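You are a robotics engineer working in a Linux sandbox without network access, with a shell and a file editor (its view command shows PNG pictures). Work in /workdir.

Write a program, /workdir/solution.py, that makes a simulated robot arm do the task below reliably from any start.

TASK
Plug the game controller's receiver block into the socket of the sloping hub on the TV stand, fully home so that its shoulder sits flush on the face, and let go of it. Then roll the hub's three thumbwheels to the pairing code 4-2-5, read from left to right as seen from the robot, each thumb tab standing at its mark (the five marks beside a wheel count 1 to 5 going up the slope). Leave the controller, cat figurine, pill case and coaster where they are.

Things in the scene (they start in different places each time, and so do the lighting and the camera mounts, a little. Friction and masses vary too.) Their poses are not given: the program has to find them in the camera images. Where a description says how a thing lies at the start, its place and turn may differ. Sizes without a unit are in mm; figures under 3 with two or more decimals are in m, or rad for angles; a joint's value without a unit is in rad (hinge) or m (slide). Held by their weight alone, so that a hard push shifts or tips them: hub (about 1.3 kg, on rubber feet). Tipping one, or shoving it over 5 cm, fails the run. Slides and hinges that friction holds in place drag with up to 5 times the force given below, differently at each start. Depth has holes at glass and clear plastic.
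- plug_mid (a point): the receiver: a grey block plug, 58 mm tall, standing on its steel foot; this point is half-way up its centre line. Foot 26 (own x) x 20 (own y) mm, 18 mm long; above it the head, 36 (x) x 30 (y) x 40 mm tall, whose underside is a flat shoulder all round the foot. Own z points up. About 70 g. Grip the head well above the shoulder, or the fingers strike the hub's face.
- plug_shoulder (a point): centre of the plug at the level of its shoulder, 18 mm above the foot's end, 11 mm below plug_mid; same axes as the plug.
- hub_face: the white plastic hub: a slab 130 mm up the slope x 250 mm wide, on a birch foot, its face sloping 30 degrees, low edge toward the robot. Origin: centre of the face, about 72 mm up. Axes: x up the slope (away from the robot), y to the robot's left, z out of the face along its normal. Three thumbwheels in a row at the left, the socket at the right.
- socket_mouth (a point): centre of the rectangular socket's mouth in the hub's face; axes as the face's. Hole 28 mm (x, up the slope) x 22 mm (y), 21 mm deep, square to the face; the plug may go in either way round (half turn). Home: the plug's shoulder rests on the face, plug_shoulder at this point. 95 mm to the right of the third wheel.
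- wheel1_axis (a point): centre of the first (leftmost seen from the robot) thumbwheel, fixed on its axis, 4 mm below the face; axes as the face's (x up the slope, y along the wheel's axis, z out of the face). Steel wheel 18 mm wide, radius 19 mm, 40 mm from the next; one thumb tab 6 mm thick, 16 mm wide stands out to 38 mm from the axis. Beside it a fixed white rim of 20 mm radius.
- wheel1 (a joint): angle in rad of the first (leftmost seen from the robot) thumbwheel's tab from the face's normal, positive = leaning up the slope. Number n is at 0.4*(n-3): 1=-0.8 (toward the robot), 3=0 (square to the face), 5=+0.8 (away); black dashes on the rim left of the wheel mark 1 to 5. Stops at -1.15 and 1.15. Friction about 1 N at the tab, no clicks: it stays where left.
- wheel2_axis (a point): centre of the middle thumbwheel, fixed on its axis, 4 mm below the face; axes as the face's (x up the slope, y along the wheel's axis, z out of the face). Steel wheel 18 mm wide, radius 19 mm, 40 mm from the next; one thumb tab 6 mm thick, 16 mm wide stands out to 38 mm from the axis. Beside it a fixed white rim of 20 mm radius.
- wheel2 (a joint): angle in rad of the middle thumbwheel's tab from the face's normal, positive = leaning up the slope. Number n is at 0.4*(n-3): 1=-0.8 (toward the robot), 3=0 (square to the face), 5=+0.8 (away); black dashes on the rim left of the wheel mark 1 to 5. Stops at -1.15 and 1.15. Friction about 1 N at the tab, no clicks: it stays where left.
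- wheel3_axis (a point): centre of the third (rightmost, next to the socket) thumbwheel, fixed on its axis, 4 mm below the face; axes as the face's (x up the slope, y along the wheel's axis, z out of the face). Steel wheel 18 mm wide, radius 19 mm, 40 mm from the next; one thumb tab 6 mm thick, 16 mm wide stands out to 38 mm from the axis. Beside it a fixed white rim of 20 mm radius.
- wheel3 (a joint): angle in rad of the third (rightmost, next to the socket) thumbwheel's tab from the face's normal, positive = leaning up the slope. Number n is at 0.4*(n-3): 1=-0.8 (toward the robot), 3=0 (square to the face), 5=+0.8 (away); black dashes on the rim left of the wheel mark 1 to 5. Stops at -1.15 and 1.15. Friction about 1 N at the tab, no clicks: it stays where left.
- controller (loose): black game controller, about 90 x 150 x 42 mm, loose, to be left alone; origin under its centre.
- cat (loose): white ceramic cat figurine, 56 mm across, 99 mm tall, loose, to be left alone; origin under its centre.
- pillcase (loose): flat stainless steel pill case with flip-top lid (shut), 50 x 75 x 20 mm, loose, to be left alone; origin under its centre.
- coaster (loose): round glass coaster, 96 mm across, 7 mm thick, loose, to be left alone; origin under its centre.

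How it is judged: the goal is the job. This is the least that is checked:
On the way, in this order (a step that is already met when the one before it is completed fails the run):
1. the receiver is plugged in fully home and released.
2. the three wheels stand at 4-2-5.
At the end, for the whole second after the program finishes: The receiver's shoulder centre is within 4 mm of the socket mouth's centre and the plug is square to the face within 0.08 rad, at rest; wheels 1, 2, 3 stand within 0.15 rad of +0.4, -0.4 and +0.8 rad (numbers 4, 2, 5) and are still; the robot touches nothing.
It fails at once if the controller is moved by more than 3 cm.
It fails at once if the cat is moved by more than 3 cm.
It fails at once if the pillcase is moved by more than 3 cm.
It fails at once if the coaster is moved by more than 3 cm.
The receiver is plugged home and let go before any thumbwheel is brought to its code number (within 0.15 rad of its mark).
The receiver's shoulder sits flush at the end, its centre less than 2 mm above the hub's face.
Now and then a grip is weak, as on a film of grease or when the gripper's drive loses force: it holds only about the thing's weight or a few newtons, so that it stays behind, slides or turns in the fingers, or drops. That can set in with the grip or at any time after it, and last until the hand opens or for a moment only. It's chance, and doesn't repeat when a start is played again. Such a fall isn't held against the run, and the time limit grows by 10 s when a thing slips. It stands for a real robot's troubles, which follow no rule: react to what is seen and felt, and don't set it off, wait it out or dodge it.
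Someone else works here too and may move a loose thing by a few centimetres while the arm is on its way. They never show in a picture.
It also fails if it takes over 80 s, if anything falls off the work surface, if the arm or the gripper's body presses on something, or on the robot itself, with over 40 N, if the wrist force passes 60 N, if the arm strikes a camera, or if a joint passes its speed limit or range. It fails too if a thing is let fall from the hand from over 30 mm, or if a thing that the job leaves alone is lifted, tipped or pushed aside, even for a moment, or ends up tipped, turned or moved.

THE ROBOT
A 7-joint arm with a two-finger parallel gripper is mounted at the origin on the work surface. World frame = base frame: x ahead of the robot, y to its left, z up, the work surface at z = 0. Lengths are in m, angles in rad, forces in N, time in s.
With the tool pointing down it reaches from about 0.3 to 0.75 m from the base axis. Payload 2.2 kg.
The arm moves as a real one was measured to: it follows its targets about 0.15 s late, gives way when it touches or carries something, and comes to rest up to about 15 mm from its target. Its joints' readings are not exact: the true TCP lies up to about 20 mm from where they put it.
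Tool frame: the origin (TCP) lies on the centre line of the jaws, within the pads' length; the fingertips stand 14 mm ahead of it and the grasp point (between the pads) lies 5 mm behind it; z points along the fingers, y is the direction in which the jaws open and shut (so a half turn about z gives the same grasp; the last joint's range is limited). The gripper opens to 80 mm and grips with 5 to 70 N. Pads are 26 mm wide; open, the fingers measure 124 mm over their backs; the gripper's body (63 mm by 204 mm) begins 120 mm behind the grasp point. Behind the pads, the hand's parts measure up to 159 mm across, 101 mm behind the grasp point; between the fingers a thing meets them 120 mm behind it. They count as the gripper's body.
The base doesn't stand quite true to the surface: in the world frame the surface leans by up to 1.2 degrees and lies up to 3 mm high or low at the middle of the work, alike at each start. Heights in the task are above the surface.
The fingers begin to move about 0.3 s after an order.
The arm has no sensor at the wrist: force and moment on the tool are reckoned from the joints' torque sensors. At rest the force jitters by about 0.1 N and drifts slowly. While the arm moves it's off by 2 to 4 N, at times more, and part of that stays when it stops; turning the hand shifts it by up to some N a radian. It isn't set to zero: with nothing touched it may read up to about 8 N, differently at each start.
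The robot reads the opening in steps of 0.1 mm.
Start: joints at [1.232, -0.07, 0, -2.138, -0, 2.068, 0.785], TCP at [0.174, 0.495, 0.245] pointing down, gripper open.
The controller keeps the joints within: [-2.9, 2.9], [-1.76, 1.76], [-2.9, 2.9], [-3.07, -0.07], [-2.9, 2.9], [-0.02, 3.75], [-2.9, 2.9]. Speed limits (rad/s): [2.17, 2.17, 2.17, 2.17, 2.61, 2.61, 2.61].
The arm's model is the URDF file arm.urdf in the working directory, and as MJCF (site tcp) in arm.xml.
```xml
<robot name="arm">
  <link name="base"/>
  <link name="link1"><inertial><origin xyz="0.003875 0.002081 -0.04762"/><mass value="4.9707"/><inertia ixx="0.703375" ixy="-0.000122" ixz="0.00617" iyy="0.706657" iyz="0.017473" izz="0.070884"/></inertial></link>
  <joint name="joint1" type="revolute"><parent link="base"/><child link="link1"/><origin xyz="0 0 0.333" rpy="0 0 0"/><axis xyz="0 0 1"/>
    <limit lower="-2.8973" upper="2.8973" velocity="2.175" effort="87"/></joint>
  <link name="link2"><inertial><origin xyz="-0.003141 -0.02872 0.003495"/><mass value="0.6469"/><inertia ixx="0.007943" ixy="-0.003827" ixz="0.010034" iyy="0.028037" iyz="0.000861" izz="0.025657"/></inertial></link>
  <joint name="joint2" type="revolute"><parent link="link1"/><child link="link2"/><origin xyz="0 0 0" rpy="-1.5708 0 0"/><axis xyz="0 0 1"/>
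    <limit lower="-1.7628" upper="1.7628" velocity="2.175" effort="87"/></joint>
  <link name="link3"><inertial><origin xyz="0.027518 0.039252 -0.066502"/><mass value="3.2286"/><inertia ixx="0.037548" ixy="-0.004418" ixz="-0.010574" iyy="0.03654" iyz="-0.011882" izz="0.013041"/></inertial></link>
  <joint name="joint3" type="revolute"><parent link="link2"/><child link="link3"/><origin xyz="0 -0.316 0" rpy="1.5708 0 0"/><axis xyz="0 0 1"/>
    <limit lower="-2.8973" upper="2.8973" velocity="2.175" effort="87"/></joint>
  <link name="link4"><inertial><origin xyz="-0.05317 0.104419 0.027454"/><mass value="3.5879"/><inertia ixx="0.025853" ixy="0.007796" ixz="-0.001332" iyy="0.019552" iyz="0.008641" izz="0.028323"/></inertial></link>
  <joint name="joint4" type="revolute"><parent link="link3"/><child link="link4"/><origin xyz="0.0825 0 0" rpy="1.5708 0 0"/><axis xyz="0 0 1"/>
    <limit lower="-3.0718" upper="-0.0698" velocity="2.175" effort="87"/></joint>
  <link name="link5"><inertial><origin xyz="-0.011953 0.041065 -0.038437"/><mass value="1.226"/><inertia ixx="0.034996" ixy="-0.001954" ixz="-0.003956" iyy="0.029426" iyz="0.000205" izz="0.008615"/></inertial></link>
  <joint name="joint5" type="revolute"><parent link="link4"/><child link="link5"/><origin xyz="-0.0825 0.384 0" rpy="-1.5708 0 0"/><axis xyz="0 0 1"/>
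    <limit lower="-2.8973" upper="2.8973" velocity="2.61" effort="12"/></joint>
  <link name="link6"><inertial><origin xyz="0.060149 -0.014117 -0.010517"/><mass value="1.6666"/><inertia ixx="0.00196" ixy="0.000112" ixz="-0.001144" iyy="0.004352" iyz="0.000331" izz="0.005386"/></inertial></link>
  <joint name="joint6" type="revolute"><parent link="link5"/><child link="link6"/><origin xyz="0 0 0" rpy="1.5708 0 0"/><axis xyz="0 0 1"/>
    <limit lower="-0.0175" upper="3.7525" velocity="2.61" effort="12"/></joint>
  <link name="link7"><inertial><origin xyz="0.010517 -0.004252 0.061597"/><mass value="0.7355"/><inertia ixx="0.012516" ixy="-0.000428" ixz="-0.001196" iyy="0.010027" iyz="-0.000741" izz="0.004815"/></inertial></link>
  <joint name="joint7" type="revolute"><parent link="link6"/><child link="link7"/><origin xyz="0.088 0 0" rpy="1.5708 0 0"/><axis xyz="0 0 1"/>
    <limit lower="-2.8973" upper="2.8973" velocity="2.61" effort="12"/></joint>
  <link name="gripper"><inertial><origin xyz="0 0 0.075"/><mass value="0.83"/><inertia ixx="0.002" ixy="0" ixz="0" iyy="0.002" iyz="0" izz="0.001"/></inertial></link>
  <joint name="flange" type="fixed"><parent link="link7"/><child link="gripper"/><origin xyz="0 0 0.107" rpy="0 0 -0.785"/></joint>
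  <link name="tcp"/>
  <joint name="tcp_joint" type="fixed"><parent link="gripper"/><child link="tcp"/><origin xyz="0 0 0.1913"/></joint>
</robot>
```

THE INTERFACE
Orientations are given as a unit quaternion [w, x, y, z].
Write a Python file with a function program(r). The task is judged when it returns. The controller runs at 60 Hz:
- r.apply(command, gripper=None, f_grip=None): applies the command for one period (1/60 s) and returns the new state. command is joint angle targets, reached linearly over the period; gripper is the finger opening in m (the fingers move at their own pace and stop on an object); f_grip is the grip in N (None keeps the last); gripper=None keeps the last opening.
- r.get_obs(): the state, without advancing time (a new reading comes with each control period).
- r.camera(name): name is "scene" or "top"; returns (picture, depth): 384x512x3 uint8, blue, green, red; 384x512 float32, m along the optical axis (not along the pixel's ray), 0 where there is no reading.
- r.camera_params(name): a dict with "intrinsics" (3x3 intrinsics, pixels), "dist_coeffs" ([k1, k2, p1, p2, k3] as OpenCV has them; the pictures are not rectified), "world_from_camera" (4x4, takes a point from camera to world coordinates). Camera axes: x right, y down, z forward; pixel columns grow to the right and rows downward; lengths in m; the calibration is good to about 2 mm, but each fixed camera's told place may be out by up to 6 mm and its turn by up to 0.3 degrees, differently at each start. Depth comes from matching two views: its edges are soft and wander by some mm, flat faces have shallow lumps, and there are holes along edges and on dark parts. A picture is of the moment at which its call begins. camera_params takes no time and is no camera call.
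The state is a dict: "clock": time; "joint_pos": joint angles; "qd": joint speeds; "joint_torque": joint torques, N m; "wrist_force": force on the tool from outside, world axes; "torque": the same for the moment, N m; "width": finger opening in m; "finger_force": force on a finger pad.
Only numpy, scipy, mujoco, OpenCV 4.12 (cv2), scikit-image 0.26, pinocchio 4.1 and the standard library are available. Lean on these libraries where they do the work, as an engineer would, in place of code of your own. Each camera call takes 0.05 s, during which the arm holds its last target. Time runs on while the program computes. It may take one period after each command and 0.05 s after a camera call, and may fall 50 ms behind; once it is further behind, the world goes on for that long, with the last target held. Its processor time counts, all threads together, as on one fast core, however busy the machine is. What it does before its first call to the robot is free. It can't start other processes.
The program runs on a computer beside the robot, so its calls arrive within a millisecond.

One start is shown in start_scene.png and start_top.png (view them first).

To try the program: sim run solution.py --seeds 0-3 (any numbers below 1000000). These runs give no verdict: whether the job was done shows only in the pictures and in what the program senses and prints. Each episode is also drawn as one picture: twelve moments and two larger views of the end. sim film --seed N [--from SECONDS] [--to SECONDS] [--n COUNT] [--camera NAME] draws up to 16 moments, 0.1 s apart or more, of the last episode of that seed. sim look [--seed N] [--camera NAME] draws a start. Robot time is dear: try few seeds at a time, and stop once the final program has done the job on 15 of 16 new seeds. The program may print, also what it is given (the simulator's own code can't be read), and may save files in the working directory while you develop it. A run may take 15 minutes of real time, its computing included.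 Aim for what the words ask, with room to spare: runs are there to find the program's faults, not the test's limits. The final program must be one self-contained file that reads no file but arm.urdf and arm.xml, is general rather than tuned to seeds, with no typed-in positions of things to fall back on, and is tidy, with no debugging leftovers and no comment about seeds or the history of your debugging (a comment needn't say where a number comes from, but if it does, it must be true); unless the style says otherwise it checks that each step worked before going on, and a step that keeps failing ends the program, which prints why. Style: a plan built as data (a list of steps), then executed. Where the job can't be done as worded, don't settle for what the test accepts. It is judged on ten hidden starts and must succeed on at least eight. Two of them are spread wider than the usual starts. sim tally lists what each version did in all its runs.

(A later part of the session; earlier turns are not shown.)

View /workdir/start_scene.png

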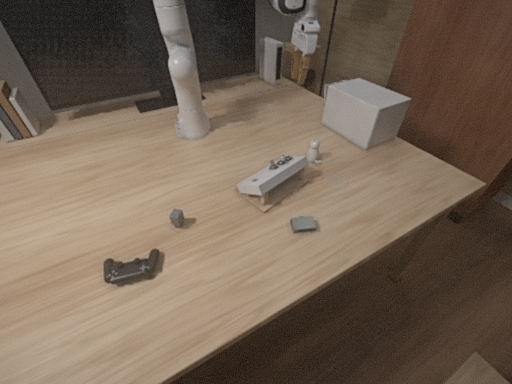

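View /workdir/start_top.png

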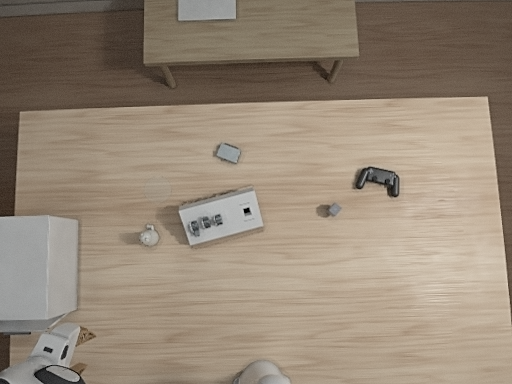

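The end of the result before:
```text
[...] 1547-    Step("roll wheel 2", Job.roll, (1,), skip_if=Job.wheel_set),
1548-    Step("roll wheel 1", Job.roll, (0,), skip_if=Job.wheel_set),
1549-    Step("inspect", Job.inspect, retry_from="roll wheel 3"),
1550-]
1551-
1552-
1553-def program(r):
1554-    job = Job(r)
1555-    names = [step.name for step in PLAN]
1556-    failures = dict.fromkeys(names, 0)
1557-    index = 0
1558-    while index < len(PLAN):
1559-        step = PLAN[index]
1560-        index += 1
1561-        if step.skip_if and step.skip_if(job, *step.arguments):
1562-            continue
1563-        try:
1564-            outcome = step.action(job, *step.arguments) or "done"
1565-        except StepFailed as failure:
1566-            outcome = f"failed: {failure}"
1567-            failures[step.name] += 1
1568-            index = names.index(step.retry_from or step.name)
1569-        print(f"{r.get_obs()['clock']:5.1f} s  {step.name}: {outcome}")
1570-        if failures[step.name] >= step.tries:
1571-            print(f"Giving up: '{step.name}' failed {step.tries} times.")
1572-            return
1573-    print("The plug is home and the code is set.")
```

```bash
cd /workdir && sim run solution.py --seeds 604-607
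```

```text
seed 604: ran (52.24 s, 1.69 s of it while the program computed)
  peaks (forces smoothed over 0.04 s; joint_speed as a share of its limit): {'wrist_N': 11.07, 'joint_speed': 0.72}; upsets: ['plug was moved 19 mm at 4.0 s']
  printed:
      0.6 s  survey: hub at [ 0.628  0.073 -0.151], tabs at -0.06, +0.83, -0.01
      3.0 s  locate plug: on the table at [ 0.431 -0.27   0.018]
      5.1 s  take plug: failed: the plug has been moved
      7.0 s  locate plug: on the table at [ 0.44  -0.287  0.018]
     11.9 s  take plug: fingers at 27.9 mm
     14.9 s  present plug: it has slid +1, +1 mm and turned -0.00 rad in the fingers
     20.6 s  insert plug: 18.5 mm deep after 1.0 s of searching
     22.1 s  release plug: done
     23.6 s  seat plug: shoulder -0.1 mm off the face, tilt 0.013 rad
     29.7 s  gauge fingertips: the hand is +0.3 mm higher and +6.0 mm further uphill than it was seen
     36.8 s  roll wheel 3: the tab was felt at its mark
     44.0 s  roll wheel 2: the tab was felt at its mark
     49.1 s  roll wheel 1: the tab was felt at its mark
     50.9 s  inspect: tabs at +0.33, -0.45, +0.82
    The plug is home and the code is set.
seed 605: ran (45.23 s, 1.3 s of it while the program computed)
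  peaks (forces smoothed over 0.04 s; joint_speed as a share of its limit): {'wrist_N': 10.44, 'joint_speed': 0.52}
  printed:
      0.7 s  survey: hub at [0.586 0.084 0.008], tabs at -0.31, +0.21, -0.37
      3.0 s  locate plug: on the table at [ 0.548 -0.197  0.017]
      7.7 s  take plug: fingers at 27.9 mm
     10.2 s  present plug: it has slid +1, +1 mm and turned -0.00 rad in the fingers
     15.1 s  insert plug: 17.2 mm deep after 0.6 s of searching
     16.6 s  release plug: done
     18.1 s  seat plug: shoulder +0.3 mm off the face, tilt 0.015 rad
     23.6 s  gauge fingertips: the hand is -1.6 mm higher and +1.3 mm further uphill than it was seen
     30.1 s  roll wheel 3: the tab was felt at its mark
     36.6 s  roll wheel 2: the tab was felt at its mark
     42.1 s  roll wheel 1: the tab was felt at its mark
     43.9 s  inspect: tabs at +0.34, -0.38, +0.81
    The plug is home and the code is set.
seed 606: ran (55.91 s, 1.93 s of it while the program computed)
  peaks (forces smoothed over 0.04 s; joint_speed as a share of its limit): {'wrist_N': 12.0, 'joint_speed': 0.61}; upsets: ['plug was moved 31 mm at 4.5 s']
  printed:
      0.9 s  survey: hub at [ 0.477  0.117 -0.036], tabs at -0.73, +0.73, -0.23
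      3.6 s  locate plug: on the table at [ 0.537 -0.44   0.018]
      6.0 s  take plug: failed: the plug has been moved
      8.7 s  locate plug: on the table at [ 0.508 -0.422  0.019]
     13.6 s  take plug: fingers at 28.2 mm
     17.3 s  present plug: it has slid -0, -1 mm and turned -0.00 rad in the fingers
     23.5 s  insert plug: 17.8 mm deep after 1.1 s of searching
     25.1 s  release plug: done
     26.7 s  seat plug: shoulder +1.0 mm off the face, tilt 0.020 rad
     32.0 s  gauge fingertips: the hand is -2.7 mm higher and +0.7 mm further uphill than it was seen
     38.6 s  roll wheel 3: the tab was felt at its mark
     45.8 s  roll wheel 2: the tab was felt at its mark
     52.6 s  roll wheel 1: the tab was felt at its mark
     54.6 s  inspect: tabs at +0.44, -0.41, +0.80
    The plug is home and the code is set.
seed 607: ran (54.58 s, 1.81 s of it while the program computed)
  peaks (forces smoothed over 0.04 s; joint_speed as a share of its limit): {'wrist_N': 14.23, 'joint_speed': 0.64}; upsets: ['plug was moved 21 mm at 3.8 s']
  printed:
      0.7 s  survey: hub at [ 0.47   0.04  -0.296], tabs at -0.81, +0.70, -0.51
      3.1 s  locate plug: on the table at [ 0.473 -0.235  0.019]
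      5.3 s  take plug: failed: the plug has been moved
      7.2 s  locate plug: on the table at [ 0.492 -0.229  0.019]
     12.0 s  take plug: fingers at 27.9 mm
     14.6 s  present plug: it has slid -0, -1 mm and turned +0.01 rad in the fingers
     19.6 s  insert plug: 18.0 mm deep after 0.9 s of searching
     21.1 s  release plug: done
     22.5 s  seat plug: shoulder +1.1 mm off the face, tilt 0.028 rad
     28.1 s  gauge fingertips: the hand is -1.2 mm higher and +1.7 mm further uphill than it was seen
     35.5 s  roll wheel 3: the tab was felt at its mark
     42.2 s  roll wheel 2: the tab was felt at its mark
     51.2 s  roll wheel 1: the tab was felt at its mark
     53.3 s  inspect: tabs at +0.51, -0.37, +0.69
    The plug is home and the code is set.
seed 604 drawn, picture: /workdir/pics/film_76_604.png
seed 605 drawn, picture: /workdir/pics/film_76_605.png
seed 606 drawn, picture: /workdir/pics/film_76_606.png
seed 607 drawn, picture: /workdir/pics/film_76_607.png
4 run
```

View /workdir/pics/film_76_607.png

```bash
cd /workdir && grep -n "def gauge" solution.py; sed -n '/def feel_slab/,/def roll/p' solution.py; sim film --help 2>&1 | head -20
```

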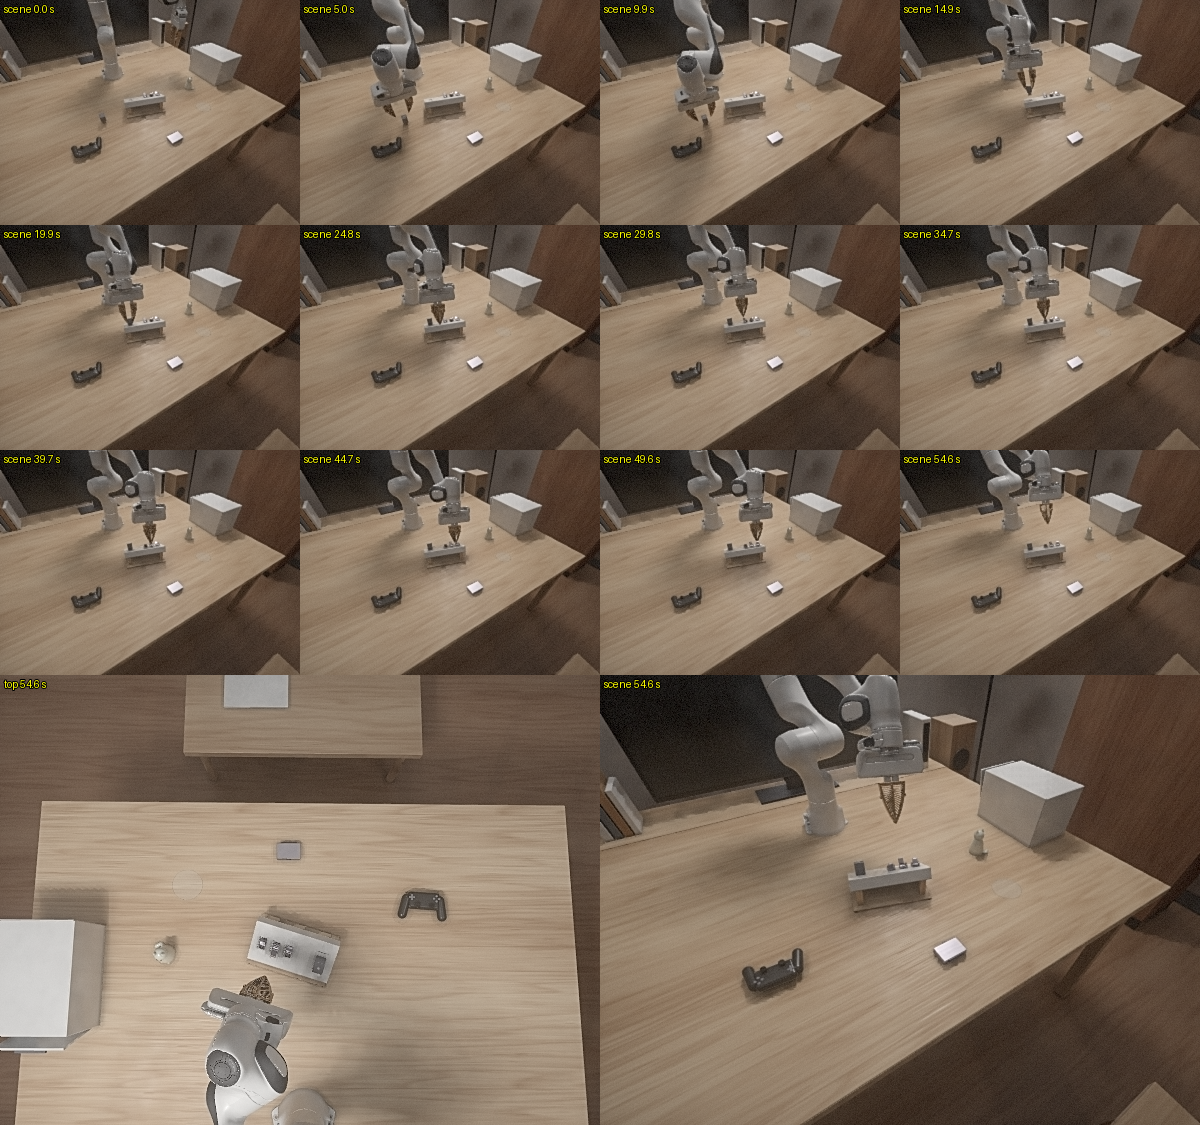

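```text
1447:    def gauge(self):
    def feel_slab(self, side, place, normal, gap, *way_there):
        """Touch the slab with a corner of the fingertips and correct the hand's pose by it; return the correction."""
        arm, belief = self.arm, self.belief
        hover = place + gap * np.array(normal)
        arm.move(*way_there, self.corner_at(side, hover), speed=0.16, force_limit=18.0)
        arm.settle(2.5 * MM, 0.3)
        press = Press(arm, -belief.frame("hub")[:3, :3] @ normal)
        felt = press.touch(gap + 13 * MM)

        def distance(x):
            corner = carry(inv(belief.frame("hub", x)) @ belief.hand(arm.q, x), (side * HALF_PAD, 0, TIP))
            return (corner - place) @ normal + self.FELT_AT

        error = distance(belief.x)
        if not felt or press.travel < 0.5 * MM:
            arm.move(self.corner_at(side, hover), self.corner_at(side, (*hover[:2], 0.05)), speed=0.12)
            self.look(hub=True)
            raise StepFailed("the hub was not felt where it is seen")
        belief.loosen(Belief.SLACK, 3 * MM * abs(press.direction))
        belief.observe(distance, 0.3 * MM)
        return -error

    def choose_lean(self):
        """The cameras see more of a hand along the face's normal, but near the base the arm cannot fold so far."""
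        places = [SOCKET + (0, 0, 0.075)] + [axle + (-0.045, 0, 0.065) for axle in AXLES]
        for lean in (0.1, 0.18, 0.26, 0.34, 0.42):
            postures = [self.arm.posture(self.at_hub(place, lean)) for place in places]
            if all(q is not None and q[3] > -2.9 and q[5] < 3.0 for q in postures):
                break
        return lean

    def drawn_back(self):
        """The nearest pose before the wheels that leaves the top camera a clear view of the tabs, above all things."""
        for rise in np.arange(0.03, 0.2, 0.025):
            target = pose((0, 0, rise)) @ self.at_hub((-0.065, AXLES[1][1], 0.085), 0.1)
            q = self.arm.posture(target)
            if q is not None and q[3] > -2.9:
                break
        return target

    def go_to_lookout(self, bearing):
        """Hold the hand where both cameras see the fingers well, and measure it."""
        lookout = pose(turn=(0, 0, np.clip(bearing, -1.0, 0.9))) @ pose((0.55, 0, 0.2), (0, -0.45, 0)) @ DOWN
        self.arm.swing(lookout, self.TRAVEL_HEIGHT, 0.6)
        self.arm.settle(5 * MM)
        self.look()

    # -- the steps

    def survey(self):
        self.shoot(3)
        self.belief.fit_table()
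        find_hub(self.belief)
        self.note_clutter()
        self.lean = self.choose_lean()
        found = find_plug(self.belief)
        self.last_seen = self.belief.frame("plug" if found else "hub")[:3, 3]
        return f"hub at {np.round(self.belief.x[Belief.HUB], 3)}, {self.update_tabs()}"

    def locate(self):
        """Put the plug down if it is still held; else find it, looking from beside its last known place."""
        arm, belief = self.arm, self.belief
        if self.holding():
            self.set_down()
            return "put back on the table"
        belief.plug_on = None
        arm.jaws(max(arm.opening, 0.05), wait=False)
        bearing = np.arctan2(self.last_seen[1], self.last_seen[0])
        for aside in (0.6, -0.7, 1.1):
            self.go_to_lookout(bearing + aside)
            if not self.hand_known:
                continue
            self.note_clutter()
            if find_plug(belief, self.taken):
                self.last_seen = belief.frame("plug")[:3, 3]
                to_plug = inv(belief.frame("plug")) @ belief.frame("table")
                self.clutter[PLUG_SURROUNDS.distance(carry(to_plug, self.clutter)) < 0] = 0
                if self.taken is None:
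                    height = self.clutter[..., 2]
                    self.taken = ndimage.binary_opening((height > 0.015) & (height < 0.135))
                return f"on the {belief.plug_on} at {np.round(self.last_seen, 3)}"
        raise StepFailed("the plug or the fingers cannot be made out in the pictures")

    def take(self):
        """Grasp the plug; one that lies, or stands hemmed in, is first stood on a clear place."""
        for _ in range(3):
            grasp = self.choose_grasp(self.belief.frame("plug"), self.belief.frame(self.belief.plug_on))
            if grasp is None:
                raise StepFailed("the fingers cannot get round the plug")
            self.pick(grasp)
            if grasp.regrips == 0:
                return f"fingers at {self.arm.width / MM:.1f} mm"
            self.set_down()
        raise StepFailed("the plug could not be stood up")

    def present(self):
        """Hold the plug square over the socket, allowing for how it sits in the fingers."""
        arm = self.arm
        for _ in range(2):
            target = self.plug_at(28 * MM)
            if np.linalg.norm((target - arm.aim)[:3, 3]) > 0.05:
                arm.swing(target, self.TRAVEL_HEIGHT, 0.3)
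            else:
                arm.move(target, speed=0.1)
            arm.settle(2 * MM)
            self.check_hold()
            self.look(hub=True, frames=3)
            moved = self.see_held_plug()
            across, outward, turned = moved[0] / MM, moved[2] / MM, moved[4]
            report = f"it has slid {across:+.0f}, {outward:+.0f} mm and turned {turned:+.2f} rad in the fingers"
            if abs(across) > 12 or not -7 < outward < 17 or abs(turned) > 0.3 or arm.posture(self.plug_at(0)) is None:
                break
            if self.plug_offset()[1] < 0.07:
                return report
        raise StepFailed(report)

    def insert(self):
        """Press the foot in; if it lands on the rim, slide it to and fro until it sinks."""
        arm, belief, gap = self.arm, self.belief, 10 * MM
        arm.move(self.plug_at(gap), speed=0.06, force_limit=15.0)
        arm.settle(1.5 * MM, 0.4)
        self.look(hub=True)
        belief.loosen(Belief.PLUG, [0.5 * MM, 0, 0.5 * MM, 0, 0.005, 0])
        belief.fit({"plug": 0})
        hub = belief.frame("hub")
        press = Press(arm, -hub[:3, 2], self.plug_at(gap))
        stopped = press.run(5.0, gap + FOOT_LENGTH / 2)
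        rim, searched = press.travel, 0.0
        for aside in search_strokes():
            if not stopped or not self.holding():
                break
            press.aside, searched = hub[:3, :2] @ aside, searched + DT
            press.step(4.0)
            stopped = press.travel < rim + 1.5 * MM
        sank = not stopped and self.holding()
        if sank:
            press.go_along()
            stopped = press.run(13.0, gap + FOOT_LENGTH + 7 * MM)
        depth = press.travel - gap
        press.ease_off()
        bottomed = stopped and abs(depth - FOOT_LENGTH) < 5 * MM
        if sank and self.holding() and (bottomed or self.seen_in_socket()):
            return f"{depth / MM:.1f} mm deep after {searched:.1f} s of searching"
        arm.move(pose(hub[:3, 2] * (depth + 30 * MM)) @ arm.aim, speed=0.08)
        raise StepFailed("the plug did not go into the socket")

    def release(self):
        arm = self.arm
        arm.jaws(self.grasp.width + 0.02, soft=np.eye(6))
        self.last_seen = self.belief.frame("plug")[:3, 3]
        self.belief.put_plug(*in_socket())
        arm.move(arm.aim @ pose((0, 0, -0.045)), speed=0.12, force_limit=15.0)

    def seat(self):
        """See that the plug sits flush; press it home with shut fingers if it does not."""
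        arm, belief = self.arm, self.belief
        for _ in range(3):
            arm.jaws(0.0, wait=False)
            arm.move(self.at_hub(SOCKET + (0, 0, 0.085)))
            arm.settle(3 * MM)
            arm.jaws(0.0, wait=arm.width > 1 * MM)
            self.look(hub=True)
            quality = best_plug(belief, [in_socket(proud * MM) for proud in (0, 6, 12, 18)], 1.0, 2)
            if quality < 0.35 or not self.plugged():
                belief.plug_on = None
                raise StepFailed("the plug is not in the socket")
            offset, tilt = self.plug_offset()
            if offset[2] < 1.5 * MM and tilt < 0.06:
                return f"shoulder {offset[2] / MM:+.1f} mm off the face, tilt {tilt:.3f} rad"
            top = self.corner_at(1, SOCKET + (0, 0, offset[2] + HEAD_HEIGHT + 6 * MM))
            arm.move(top, speed=0.12)
            arm.settle()
            press = Press(arm, -belief.frame("hub")[:3, 2])
            stopped = press.run(12.0, offset[2] + 13 * MM)
            proud = offset[2] + 6 * MM - press.travel
            press.ease_off()
            arm.move(top @ pose((0, 0, -0.01)), speed=0.12)
            if stopped and proud < 1.2 * MM:
                return f"pressed; shoulder {proud / MM:+.1f} mm off the face"
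        raise StepFailed("the plug will not go fully home")

    def gauge(self):
        """The cameras place the hand to some millimetres; touching the face and the top edge does better."""
        face, edge, at = np.array([58, -30, 0]) * MM, np.array([65 * MM, AXLES[1][1], -6 * MM]), self.corner_at
        higher = self.feel_slab(1, face, (0, 0, 1), 11 * MM, at(1, face + (0, 0, 0.045)))
        over_the_edge = at(1, face + (0, 0, 0.015)), at(-1, edge + (0.018, -0.04, 0.024))
        uphill = self.feel_slab(-1, edge, (1, 0, 0), 7 * MM, *over_the_edge)
        self.arm.move(at(-1, edge + (0.008, 0, 0)), at(-1, edge + (0.008, 0, 0.056)), speed=0.2)
        return f"the hand is {higher / MM:+.1f} mm higher and {uphill / MM:+.1f} mm further uphill than it was seen"

    def short_of_time(self):
        return self.deadline - self.robot.get_obs()["clock"] < 29

    def axle(self, wheel):
        return self.belief.frame("hub") @ pose(AXLES[wheel])

    def pushing(self, wheel, way, angle, back=0.0):
        return self.axle(wheel) @ pose((-way * back, 0, 0)) @ pusher(angle, way, self.lean)

    def push_tab(self, wheel, way, first):
        """Push a tab to its mark, and again if the hub slides meanwhile; return whether it was felt there."""
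        arm, goal = self.arm, MARKS[wheel]
        seen = self.sight_hub()
        arc = [self.pushing(wheel, way, angle) for angle in np.linspace(first, goal - way * 0.09, 10)]
        arm.move(*arc, speed=0.04, force_limit=20.0)
        give = min(self.PAD_GIVE * arm.obs["finger_force"], 0.1)
        give += self.CORNER_GIVE * max(way * (goal - self.lean), 0) ** 2
        for _ in range(4):
            arm.move(self.pushing(wheel, way, goal + way * give), speed=0.012, force_limit=20.0)
            touched = arm.touching
            arrived = arm.settle(0.7 * MM, 1.0) < 1.5 * MM
            axle, before, seen = self.axle(wheel), seen, self.sight_hub()
            self.belief.x[Belief.HUB] += seen - before
            slid = twist(axle, self.axle(wheel))[:3] @ axle[:3, 0]
            if way * slid < 1 * MM:
                return arrived and (touched or arm.touching)
        return False

    def roll(self, wheel):
usage: sim film [-h] [--seed SEED] [--from START] [--to STOP] [--n N]
                [--camera CAMERA]

options:
  -h, --help       show this help message and exit
  --seed SEED
  --from START
  --to STOP
  --n N
  --camera CAMERA
```

```bash
cd /workdir && sim film --seed 607 --from 28 --to 54.5 --n 4 --camera top; sim run solution.py --seeds 608-611
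```

```text
picture: /workdir/pics/part_10_607.png
seed 608: ran (52.12 s, 1.58 s of it while the program computed)
  peaks (forces smoothed over 0.04 s; joint_speed as a share of its limit): {'wrist_N': 11.48, 'joint_speed': 0.6}; upsets: ['plug was moved 16 mm at 4.0 s']
  printed:
      0.7 s  survey: hub at [ 0.49   0.188 -0.043], tabs at -0.05, +0.47, +0.03
      3.2 s  locate plug: on the table at [ 0.573 -0.313  0.017]
      5.2 s  take plug: failed: the plug has been moved
      7.6 s  locate plug: on the table at [ 0.566 -0.298  0.017]
     12.3 s  take plug: fingers at 28.2 mm
     15.7 s  present plug: it has slid +2, +1 mm and turned -0.00 rad in the fingers
     20.7 s  insert plug: 17.6 mm deep after 0.8 s of searching
     22.3 s  release plug: done
     23.5 s  seat plug: shoulder +0.4 mm off the face, tilt 0.021 rad
     29.2 s  gauge fingertips: the hand is -0.9 mm higher and +4.7 mm further uphill than it was seen
     36.3 s  roll wheel 3: the tab was felt at its mark
     43.1 s  roll wheel 2: the tab was felt at its mark
     49.2 s  roll wheel 1: the tab was felt at its mark
     50.8 s  inspect: tabs at +0.44, -0.29, +0.82
    The plug is home and the code is set.
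seed 609: ran (51.08 s, 1.36 s of it while the program computed)
  peaks (forces smoothed over 0.04 s; joint_speed as a share of its limit): {'wrist_N': 12.77, 'joint_speed': 0.74}; upsets: ['plug was moved 28 mm at 3.7 s']
  printed:
      0.7 s  survey: hub at [ 0.595 -0.015 -0.021], tabs at -0.68, +0.80, +0.03
      2.9 s  locate plug: on the table at [ 0.621 -0.229  0.019]
      5.1 s  take plug: failed: the plug has been moved
      7.4 s  locate plug: on the table at [ 0.637 -0.251  0.019]
     12.3 s  take plug: fingers at 27.3 mm
     15.4 s  present plug: it has slid +3, +2 mm and turned -0.00 rad in the fingers
     19.4 s  insert plug: 18.6 mm deep after 0.0 s of searching
     21.0 s  release plug: done
     22.4 s  seat plug: shoulder +0.1 mm off the face, tilt 0.019 rad
     28.3 s  gauge fingertips: the hand is +0.2 mm higher and +4.9 mm further uphill than it was seen
     34.0 s  roll wheel 3: the tab was felt at its mark
     41.1 s  roll wheel 2: the tab was felt at its mark
     48.3 s  roll wheel 1: the tab was felt at its mark
     49.8 s  inspect: tabs at +0.30, -0.43, +0.77
    The plug is home and the code is set.
seed 610: ran (50.28 s, 1.34 s of it while the program computed)
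  peaks (forces smoothed over 0.04 s; joint_speed as a share of its limit): {'wrist_N': 12.81, 'joint_speed': 0.56}
  printed:
      0.7 s  survey: hub at [ 0.493 -0.012 -0.263], tabs at -0.44, +0.11, -0.70
      3.1 s  locate plug: on the table at [ 0.48  -0.292  0.019]
      8.0 s  take plug: fingers at 27.9 mm
     10.8 s  present plug: it has slid -0, +1 mm and turned +0.00 rad in the fingers
     15.2 s  insert plug: 18.8 mm deep after 0.0 s of searching
     16.7 s  release plug: done
     21.3 s  seat plug: pressed; shoulder -2.4 mm off the face
     27.1 s  gauge fingertips: the hand is +0.2 mm higher and +4.5 mm further uphill than it was seen
     34.3 s  roll wheel 3: the tab was felt at its mark
     40.1 s  roll wheel 2: the tab was felt at its mark
     46.9 s  roll wheel 1: the tab was felt at its mark
     49.0 s  inspect: tabs at +0.45, -0.44, +0.81
    The plug is home and the code is set.
seed 611: ran (45.98 s, 1.44 s of it while the program computed)
  peaks (forces smoothed over 0.04 s; joint_speed as a share of its limit): {'wrist_N': 11.77, 'joint_speed': 0.51}
  printed:
      0.7 s  survey: hub at [ 0.644  0.071 -0.27 ], tabs at -0.45, +0.25, +0.19
      3.3 s  locate plug: on the table at [ 0.495 -0.352  0.017]
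      8.0 s  take plug: fingers at 27.9 mm
     11.2 s  present plug: it has slid +0, +0 mm and turned +0.01 rad in the fingers
     15.6 s  insert plug: 17.0 mm deep after 0.0 s of searching
     17.1 s  release plug: done
     18.6 s  seat plug: shoulder +0.9 mm off the face, tilt 0.003 rad
     24.3 s  gauge fingertips: the hand is -0.3 mm higher and +1.0 mm further uphill than it was seen
     30.8 s  roll wheel 3: the tab was felt at its mark
     37.3 s  roll wheel 2: the tab was felt at its mark
     43.1 s  roll wheel 1: the tab was felt at its mark
     44.7 s  inspect: tabs at +0.40, -0.42, +0.86
    The plug is home and the code is set.
seed 608 drawn, picture: /workdir/pics/film_80_608.png
seed 609 drawn, picture: /workdir/pics/film_80_609.png
seed 610 drawn, picture: /workdir/pics/film_80_610.png
seed 611 drawn, picture: /workdir/pics/film_80_611.png
4 run
```

View /workdir/pics/part_10_607.png

View /workdir/pics/film_80_610.png

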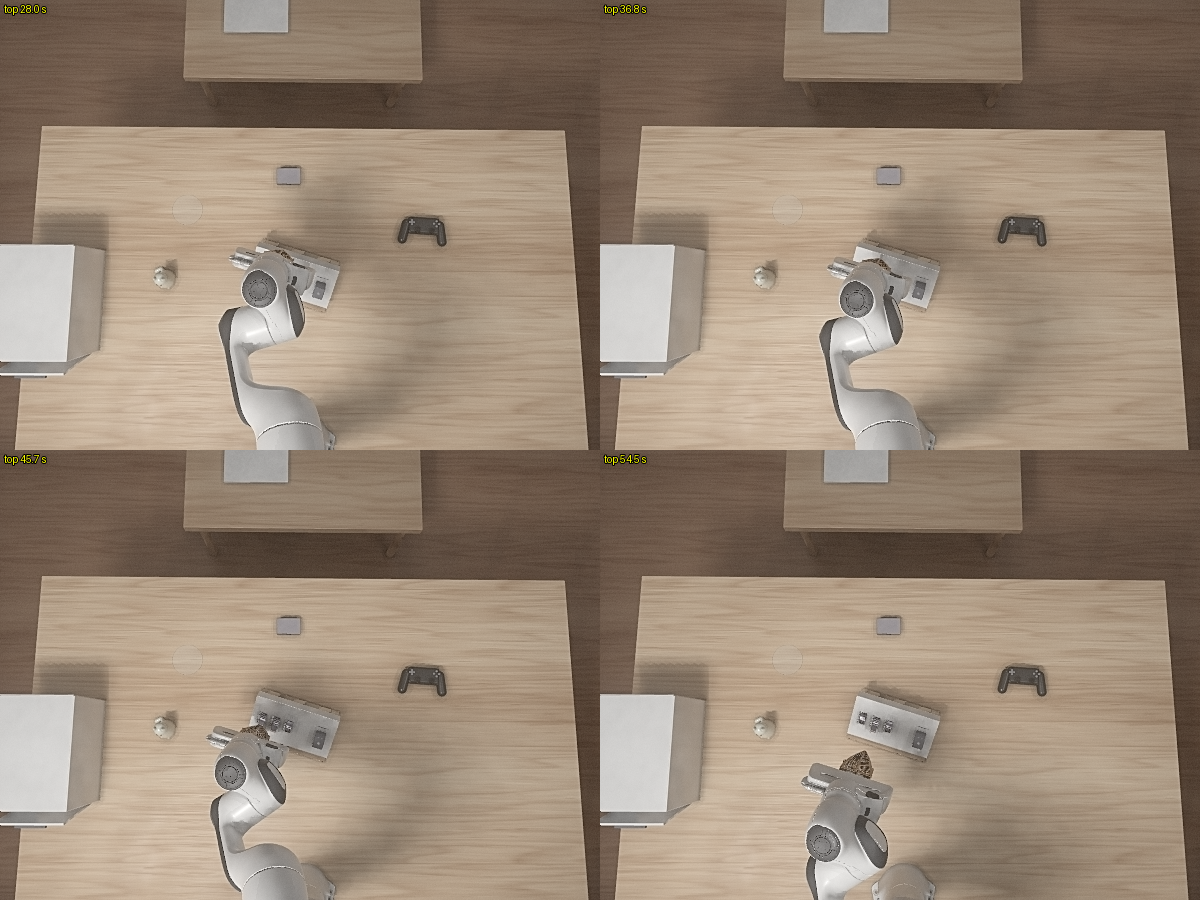

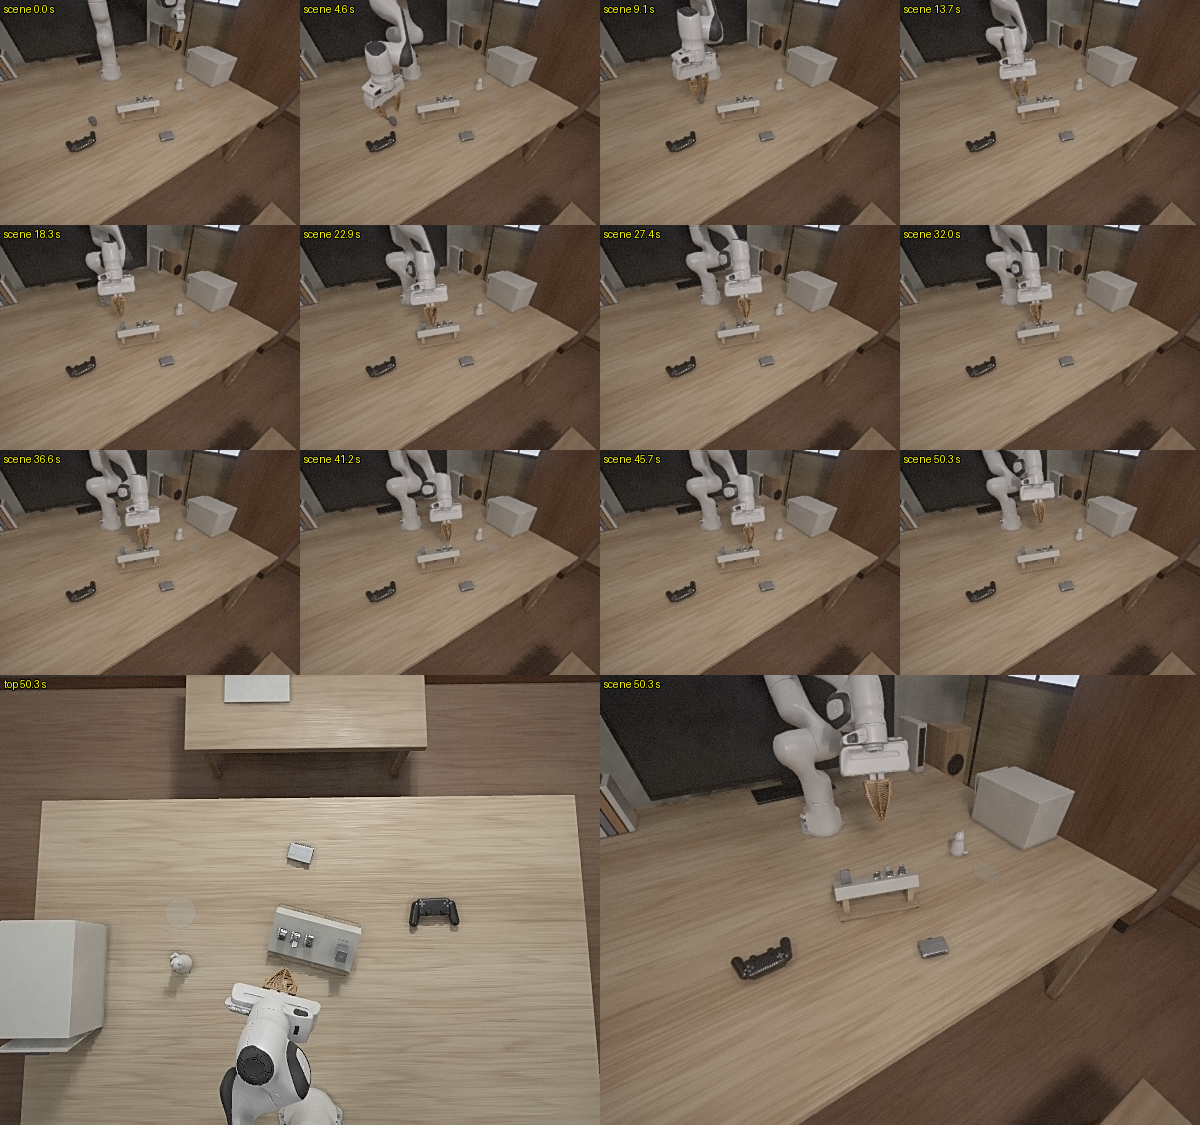

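```bash
cd /workdir && sim run solution.py --seeds 612-615; sim tally | tail -3
```

```text
seed 612: ran (47.76 s, 2.02 s of it while the program computed)
  peaks (forces smoothed over 0.04 s; joint_speed as a share of its limit): {'wrist_N': 10.83, 'joint_speed': 0.54}
  printed:
      1.1 s  survey: hub at [ 0.439 -0.049 -0.168], tabs at -0.31, +0.17, -0.56
      5.4 s  locate plug: on the table at [ 0.391 -0.42   0.017]
     10.4 s  take plug: fingers at 27.9 mm
     13.6 s  present plug: it has slid -1, -0 mm and turned +0.00 rad in the fingers
     17.9 s  insert plug: 17.2 mm deep after 0.0 s of searching
     19.4 s  release plug: done
     20.8 s  seat plug: shoulder +0.8 mm off the face, tilt 0.008 rad
     26.0 s  gauge fingertips: the hand is -0.6 mm higher and -1.0 mm further uphill than it was seen
     32.9 s  roll wheel 3: the tab was felt at its mark
     38.6 s  roll wheel 2: the tab was felt at its mark
     44.3 s  roll wheel 1: the tab was felt at its mark
     46.5 s  inspect: tabs at +0.42, -0.45, +0.76
    The plug is home and the code is set.
seed 613: ran (48.03 s, 1.38 s of it while the program computed)
  peaks (forces smoothed over 0.04 s; joint_speed as a share of its limit): {'wrist_N': 10.22, 'joint_speed': 0.51}
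  printed:
      0.8 s  survey: hub at [ 0.567  0.178 -0.018], tabs at -0.23, +0.12, -0.89
      3.2 s  locate plug: on the table at [ 0.469 -0.295  0.019]
      7.9 s  take plug: fingers at 27.9 mm
     11.1 s  present plug: it has slid -1, +2 mm and turned +0.00 rad in the fingers
     16.1 s  insert plug: 17.3 mm deep after 0.8 s of searching
     17.7 s  release plug: done
     19.2 s  seat plug: shoulder +0.3 mm off the face, tilt 0.024 rad
     25.0 s  gauge fingertips: the hand is +0.1 mm higher and +4.1 mm further uphill than it was seen
     32.7 s  roll wheel 3: the tab was felt at its mark
     38.7 s  roll wheel 2: the tab was felt at its mark
     45.1 s  roll wheel 1: the tab was felt at its mark
     46.7 s  inspect: tabs at +0.43, -0.41, +0.75
    The plug is home and the code is set.
seed 614: ran (48.63 s, 1.44 s of it while the program computed)
  peaks (forces smoothed over 0.04 s; joint_speed as a share of its limit): {'wrist_N': 10.47, 'joint_speed': 0.58}
  printed:
      0.8 s  survey: hub at [0.534 0.079 0.226], tabs at -0.28, +0.35, -0.55
      3.5 s  locate plug: on the table at [ 0.443 -0.44   0.019]
      8.5 s  take plug: fingers at 27.9 mm
     11.8 s  present plug: it has slid +4, +1 mm and turned -0.01 rad in the fingers
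     17.2 s  insert plug: 18.5 mm deep after 1.0 s of searching
     18.8 s  release plug: done
     20.1 s  seat plug: shoulder -0.1 mm off the face, tilt 0.013 rad
     26.1 s  gauge fingertips: the hand is -0.7 mm higher and +4.2 mm further uphill than it was seen
     33.1 s  roll wheel 3: the tab was felt at its mark
     38.9 s  roll wheel 2: the tab was felt at its mark
     45.3 s  roll wheel 1: the tab was felt at its mark
     47.3 s  inspect: tabs at +0.36, -0.42, +0.81
    The plug is home and the code is set.
seed 615: ran (50.49 s, 1.88 s of it while the program computed)
  peaks (forces smoothed over 0.04 s; joint_speed as a share of its limit): {'wrist_N': 8.85, 'joint_speed': 0.65}; upsets: ['plug was moved 25 mm at 3.8 s']
  printed:
      1.0 s  survey: hub at [ 0.694 -0.013 -0.112], tabs at -0.64, +0.17, -0.05
      3.2 s  locate plug: on the table at [ 0.455 -0.153  0.018]
      5.3 s  take plug: failed: the plug has been moved
      7.3 s  locate plug: on the table at [ 0.429 -0.157  0.018]
     11.9 s  take plug: fingers at 27.9 mm
     14.7 s  present plug: it has slid -1, +0 mm and turned +0.00 rad in the fingers
     20.0 s  insert plug: 17.4 mm deep after 0.0 s of searching
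     21.5 s  release plug: done
     23.0 s  seat plug: shoulder +1.5 mm off the face, tilt 0.030 rad
     28.5 s  gauge fingertips: the hand is -1.3 mm higher and +0.6 mm further uphill than it was seen
     34.5 s  roll wheel 3: the tab was felt at its mark
     40.9 s  roll wheel 2: the tab was felt at its mark
     47.3 s  roll wheel 1: the tab was felt at its mark
     49.2 s  inspect: tabs at +0.42, -0.42, +0.83
    The plug is home and the code is set.
seed 612 drawn, picture: /workdir/pics/film_84_612.png
seed 613 drawn, picture: /workdir/pics/film_84_613.png
seed 614 drawn, picture: /workdir/pics/film_84_614.png
seed 615 drawn, picture: /workdir/pics/film_84_615.png
4 run
version 34, dev/rec_solution.py: 1 runs, on seeds 501; peak wrist force 21 N, highest fall 2 mm, largest shift of a thing to be left alone 0 mm
version 35, dev/rec_solution.py: 2 runs, on seeds 500-501; peak wrist force 14 N, highest fall 0 mm, largest shift of a thing to be left alone 0 mm
version 36, solution.py as it stands: 16 runs, on seeds 600-615; peak wrist force 14 N, highest fall 0 mm, largest shift of a thing to be left alone 0 mm
```

```bash
cd /workdir && python3 - <<'E'
import cv2,glob,numpy as np
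T=[]
for s in range(600,616):
    f=sorted(glob.glob(f'pics/film_*_{s}.png'))[-1]
    im=cv2.imread(f)[675:,600:]
    c=cv2.resize(im[160:310,175:365],None,fx=2.4,fy=2.4,interpolation=cv2.INTER_CUBIC)
    cv2.putText(c,str(s),(5,22),0,.7,(0,255,255),2);T.append(c)
cv2.imwrite('dev/a.png',np.vstack([np.hstack(T[i:i+4]) for i in range(0,16,4)]))
E
grep -n -i "seed\|open(\|debug\|np.save\|imwrite" solution.py; python3 -m py_compile solution.py && echo ok
```

View /workdir/dev/a.png

```text
ok
```

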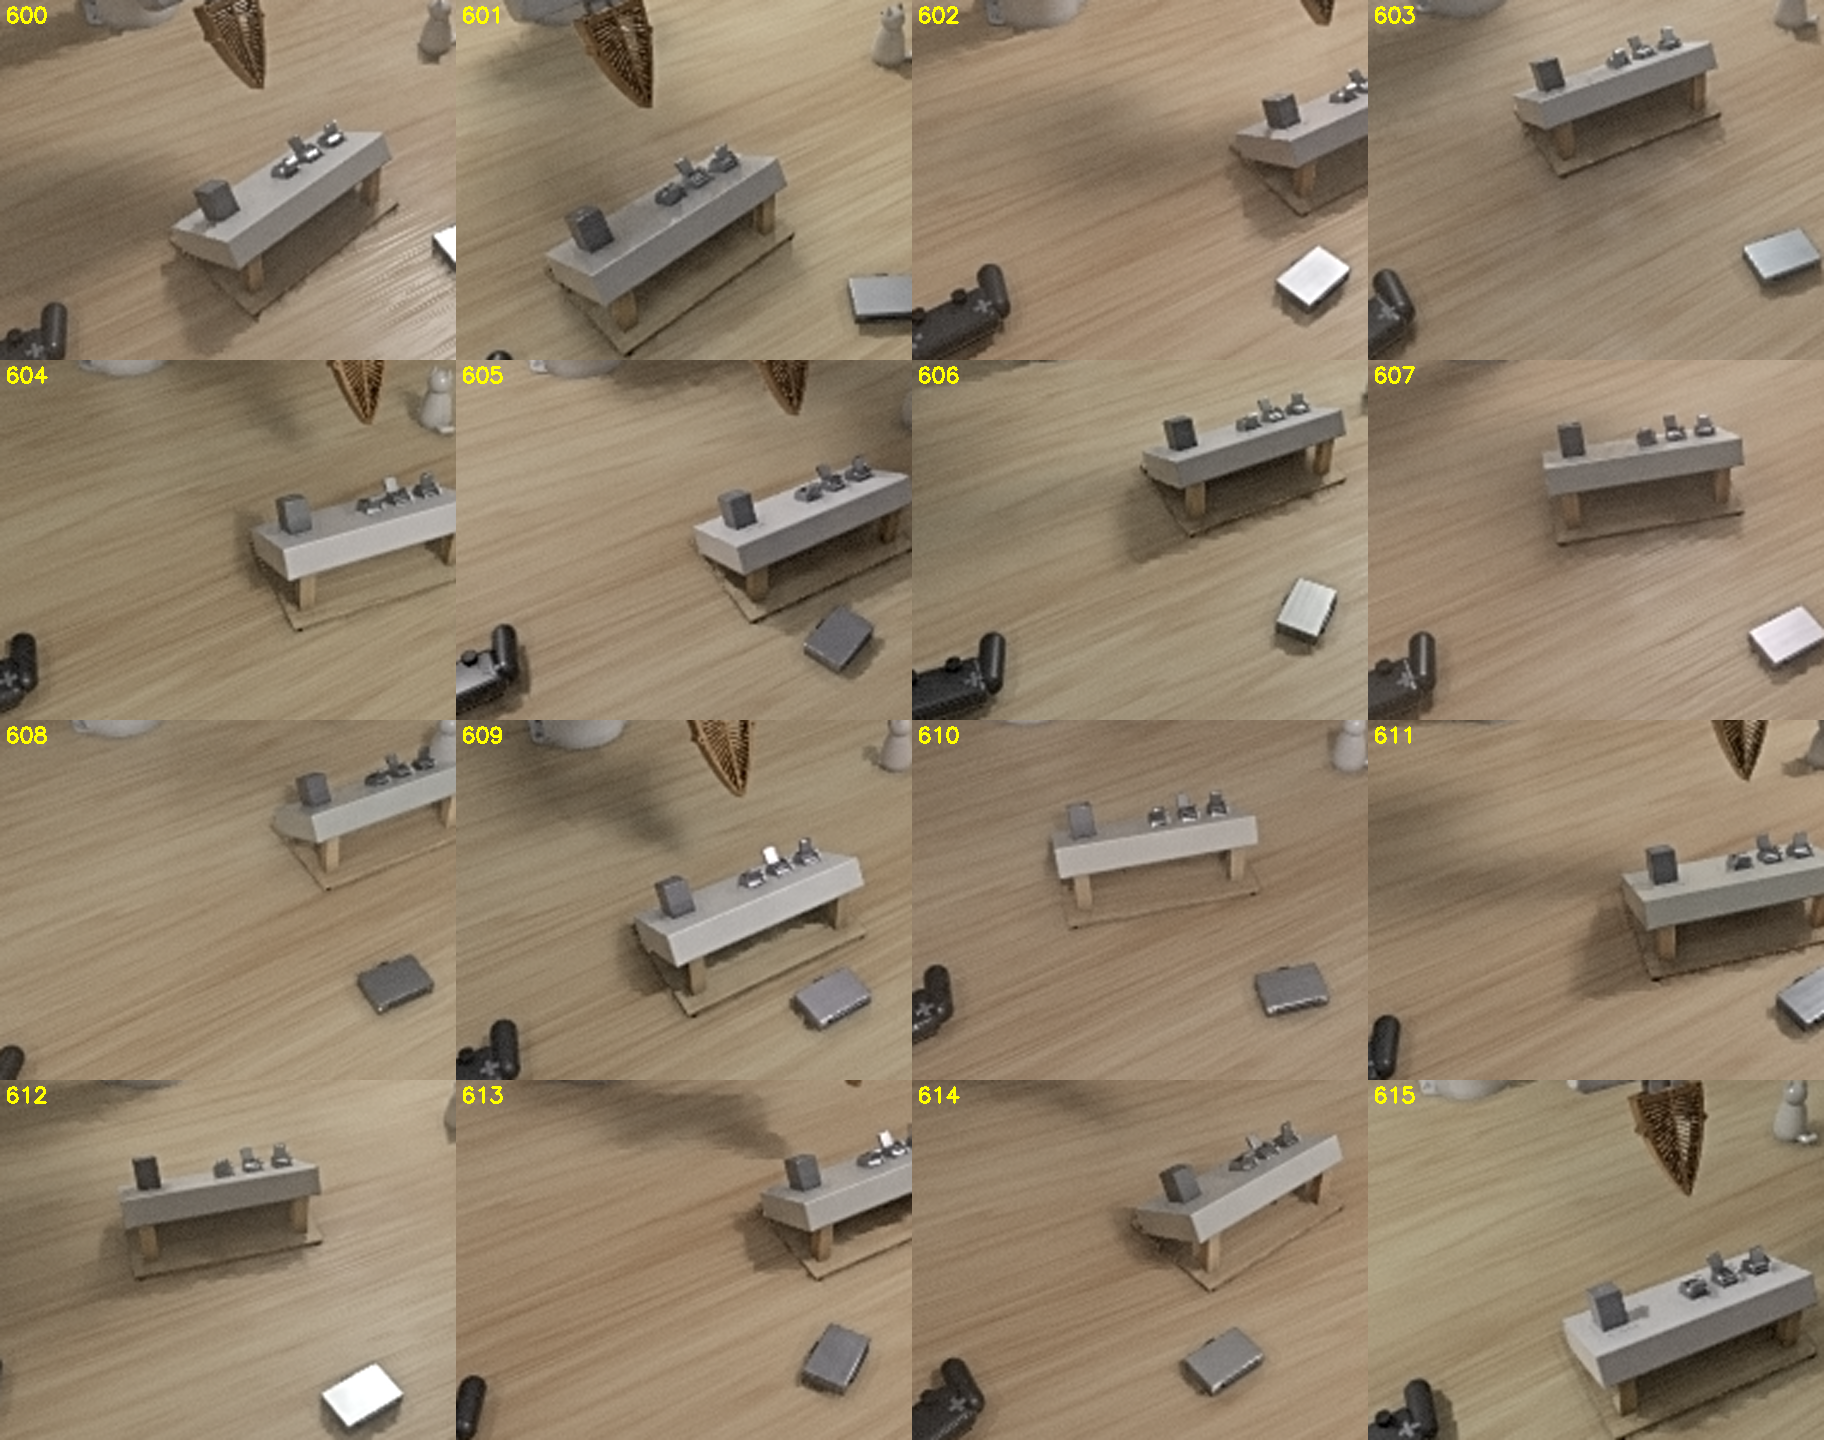

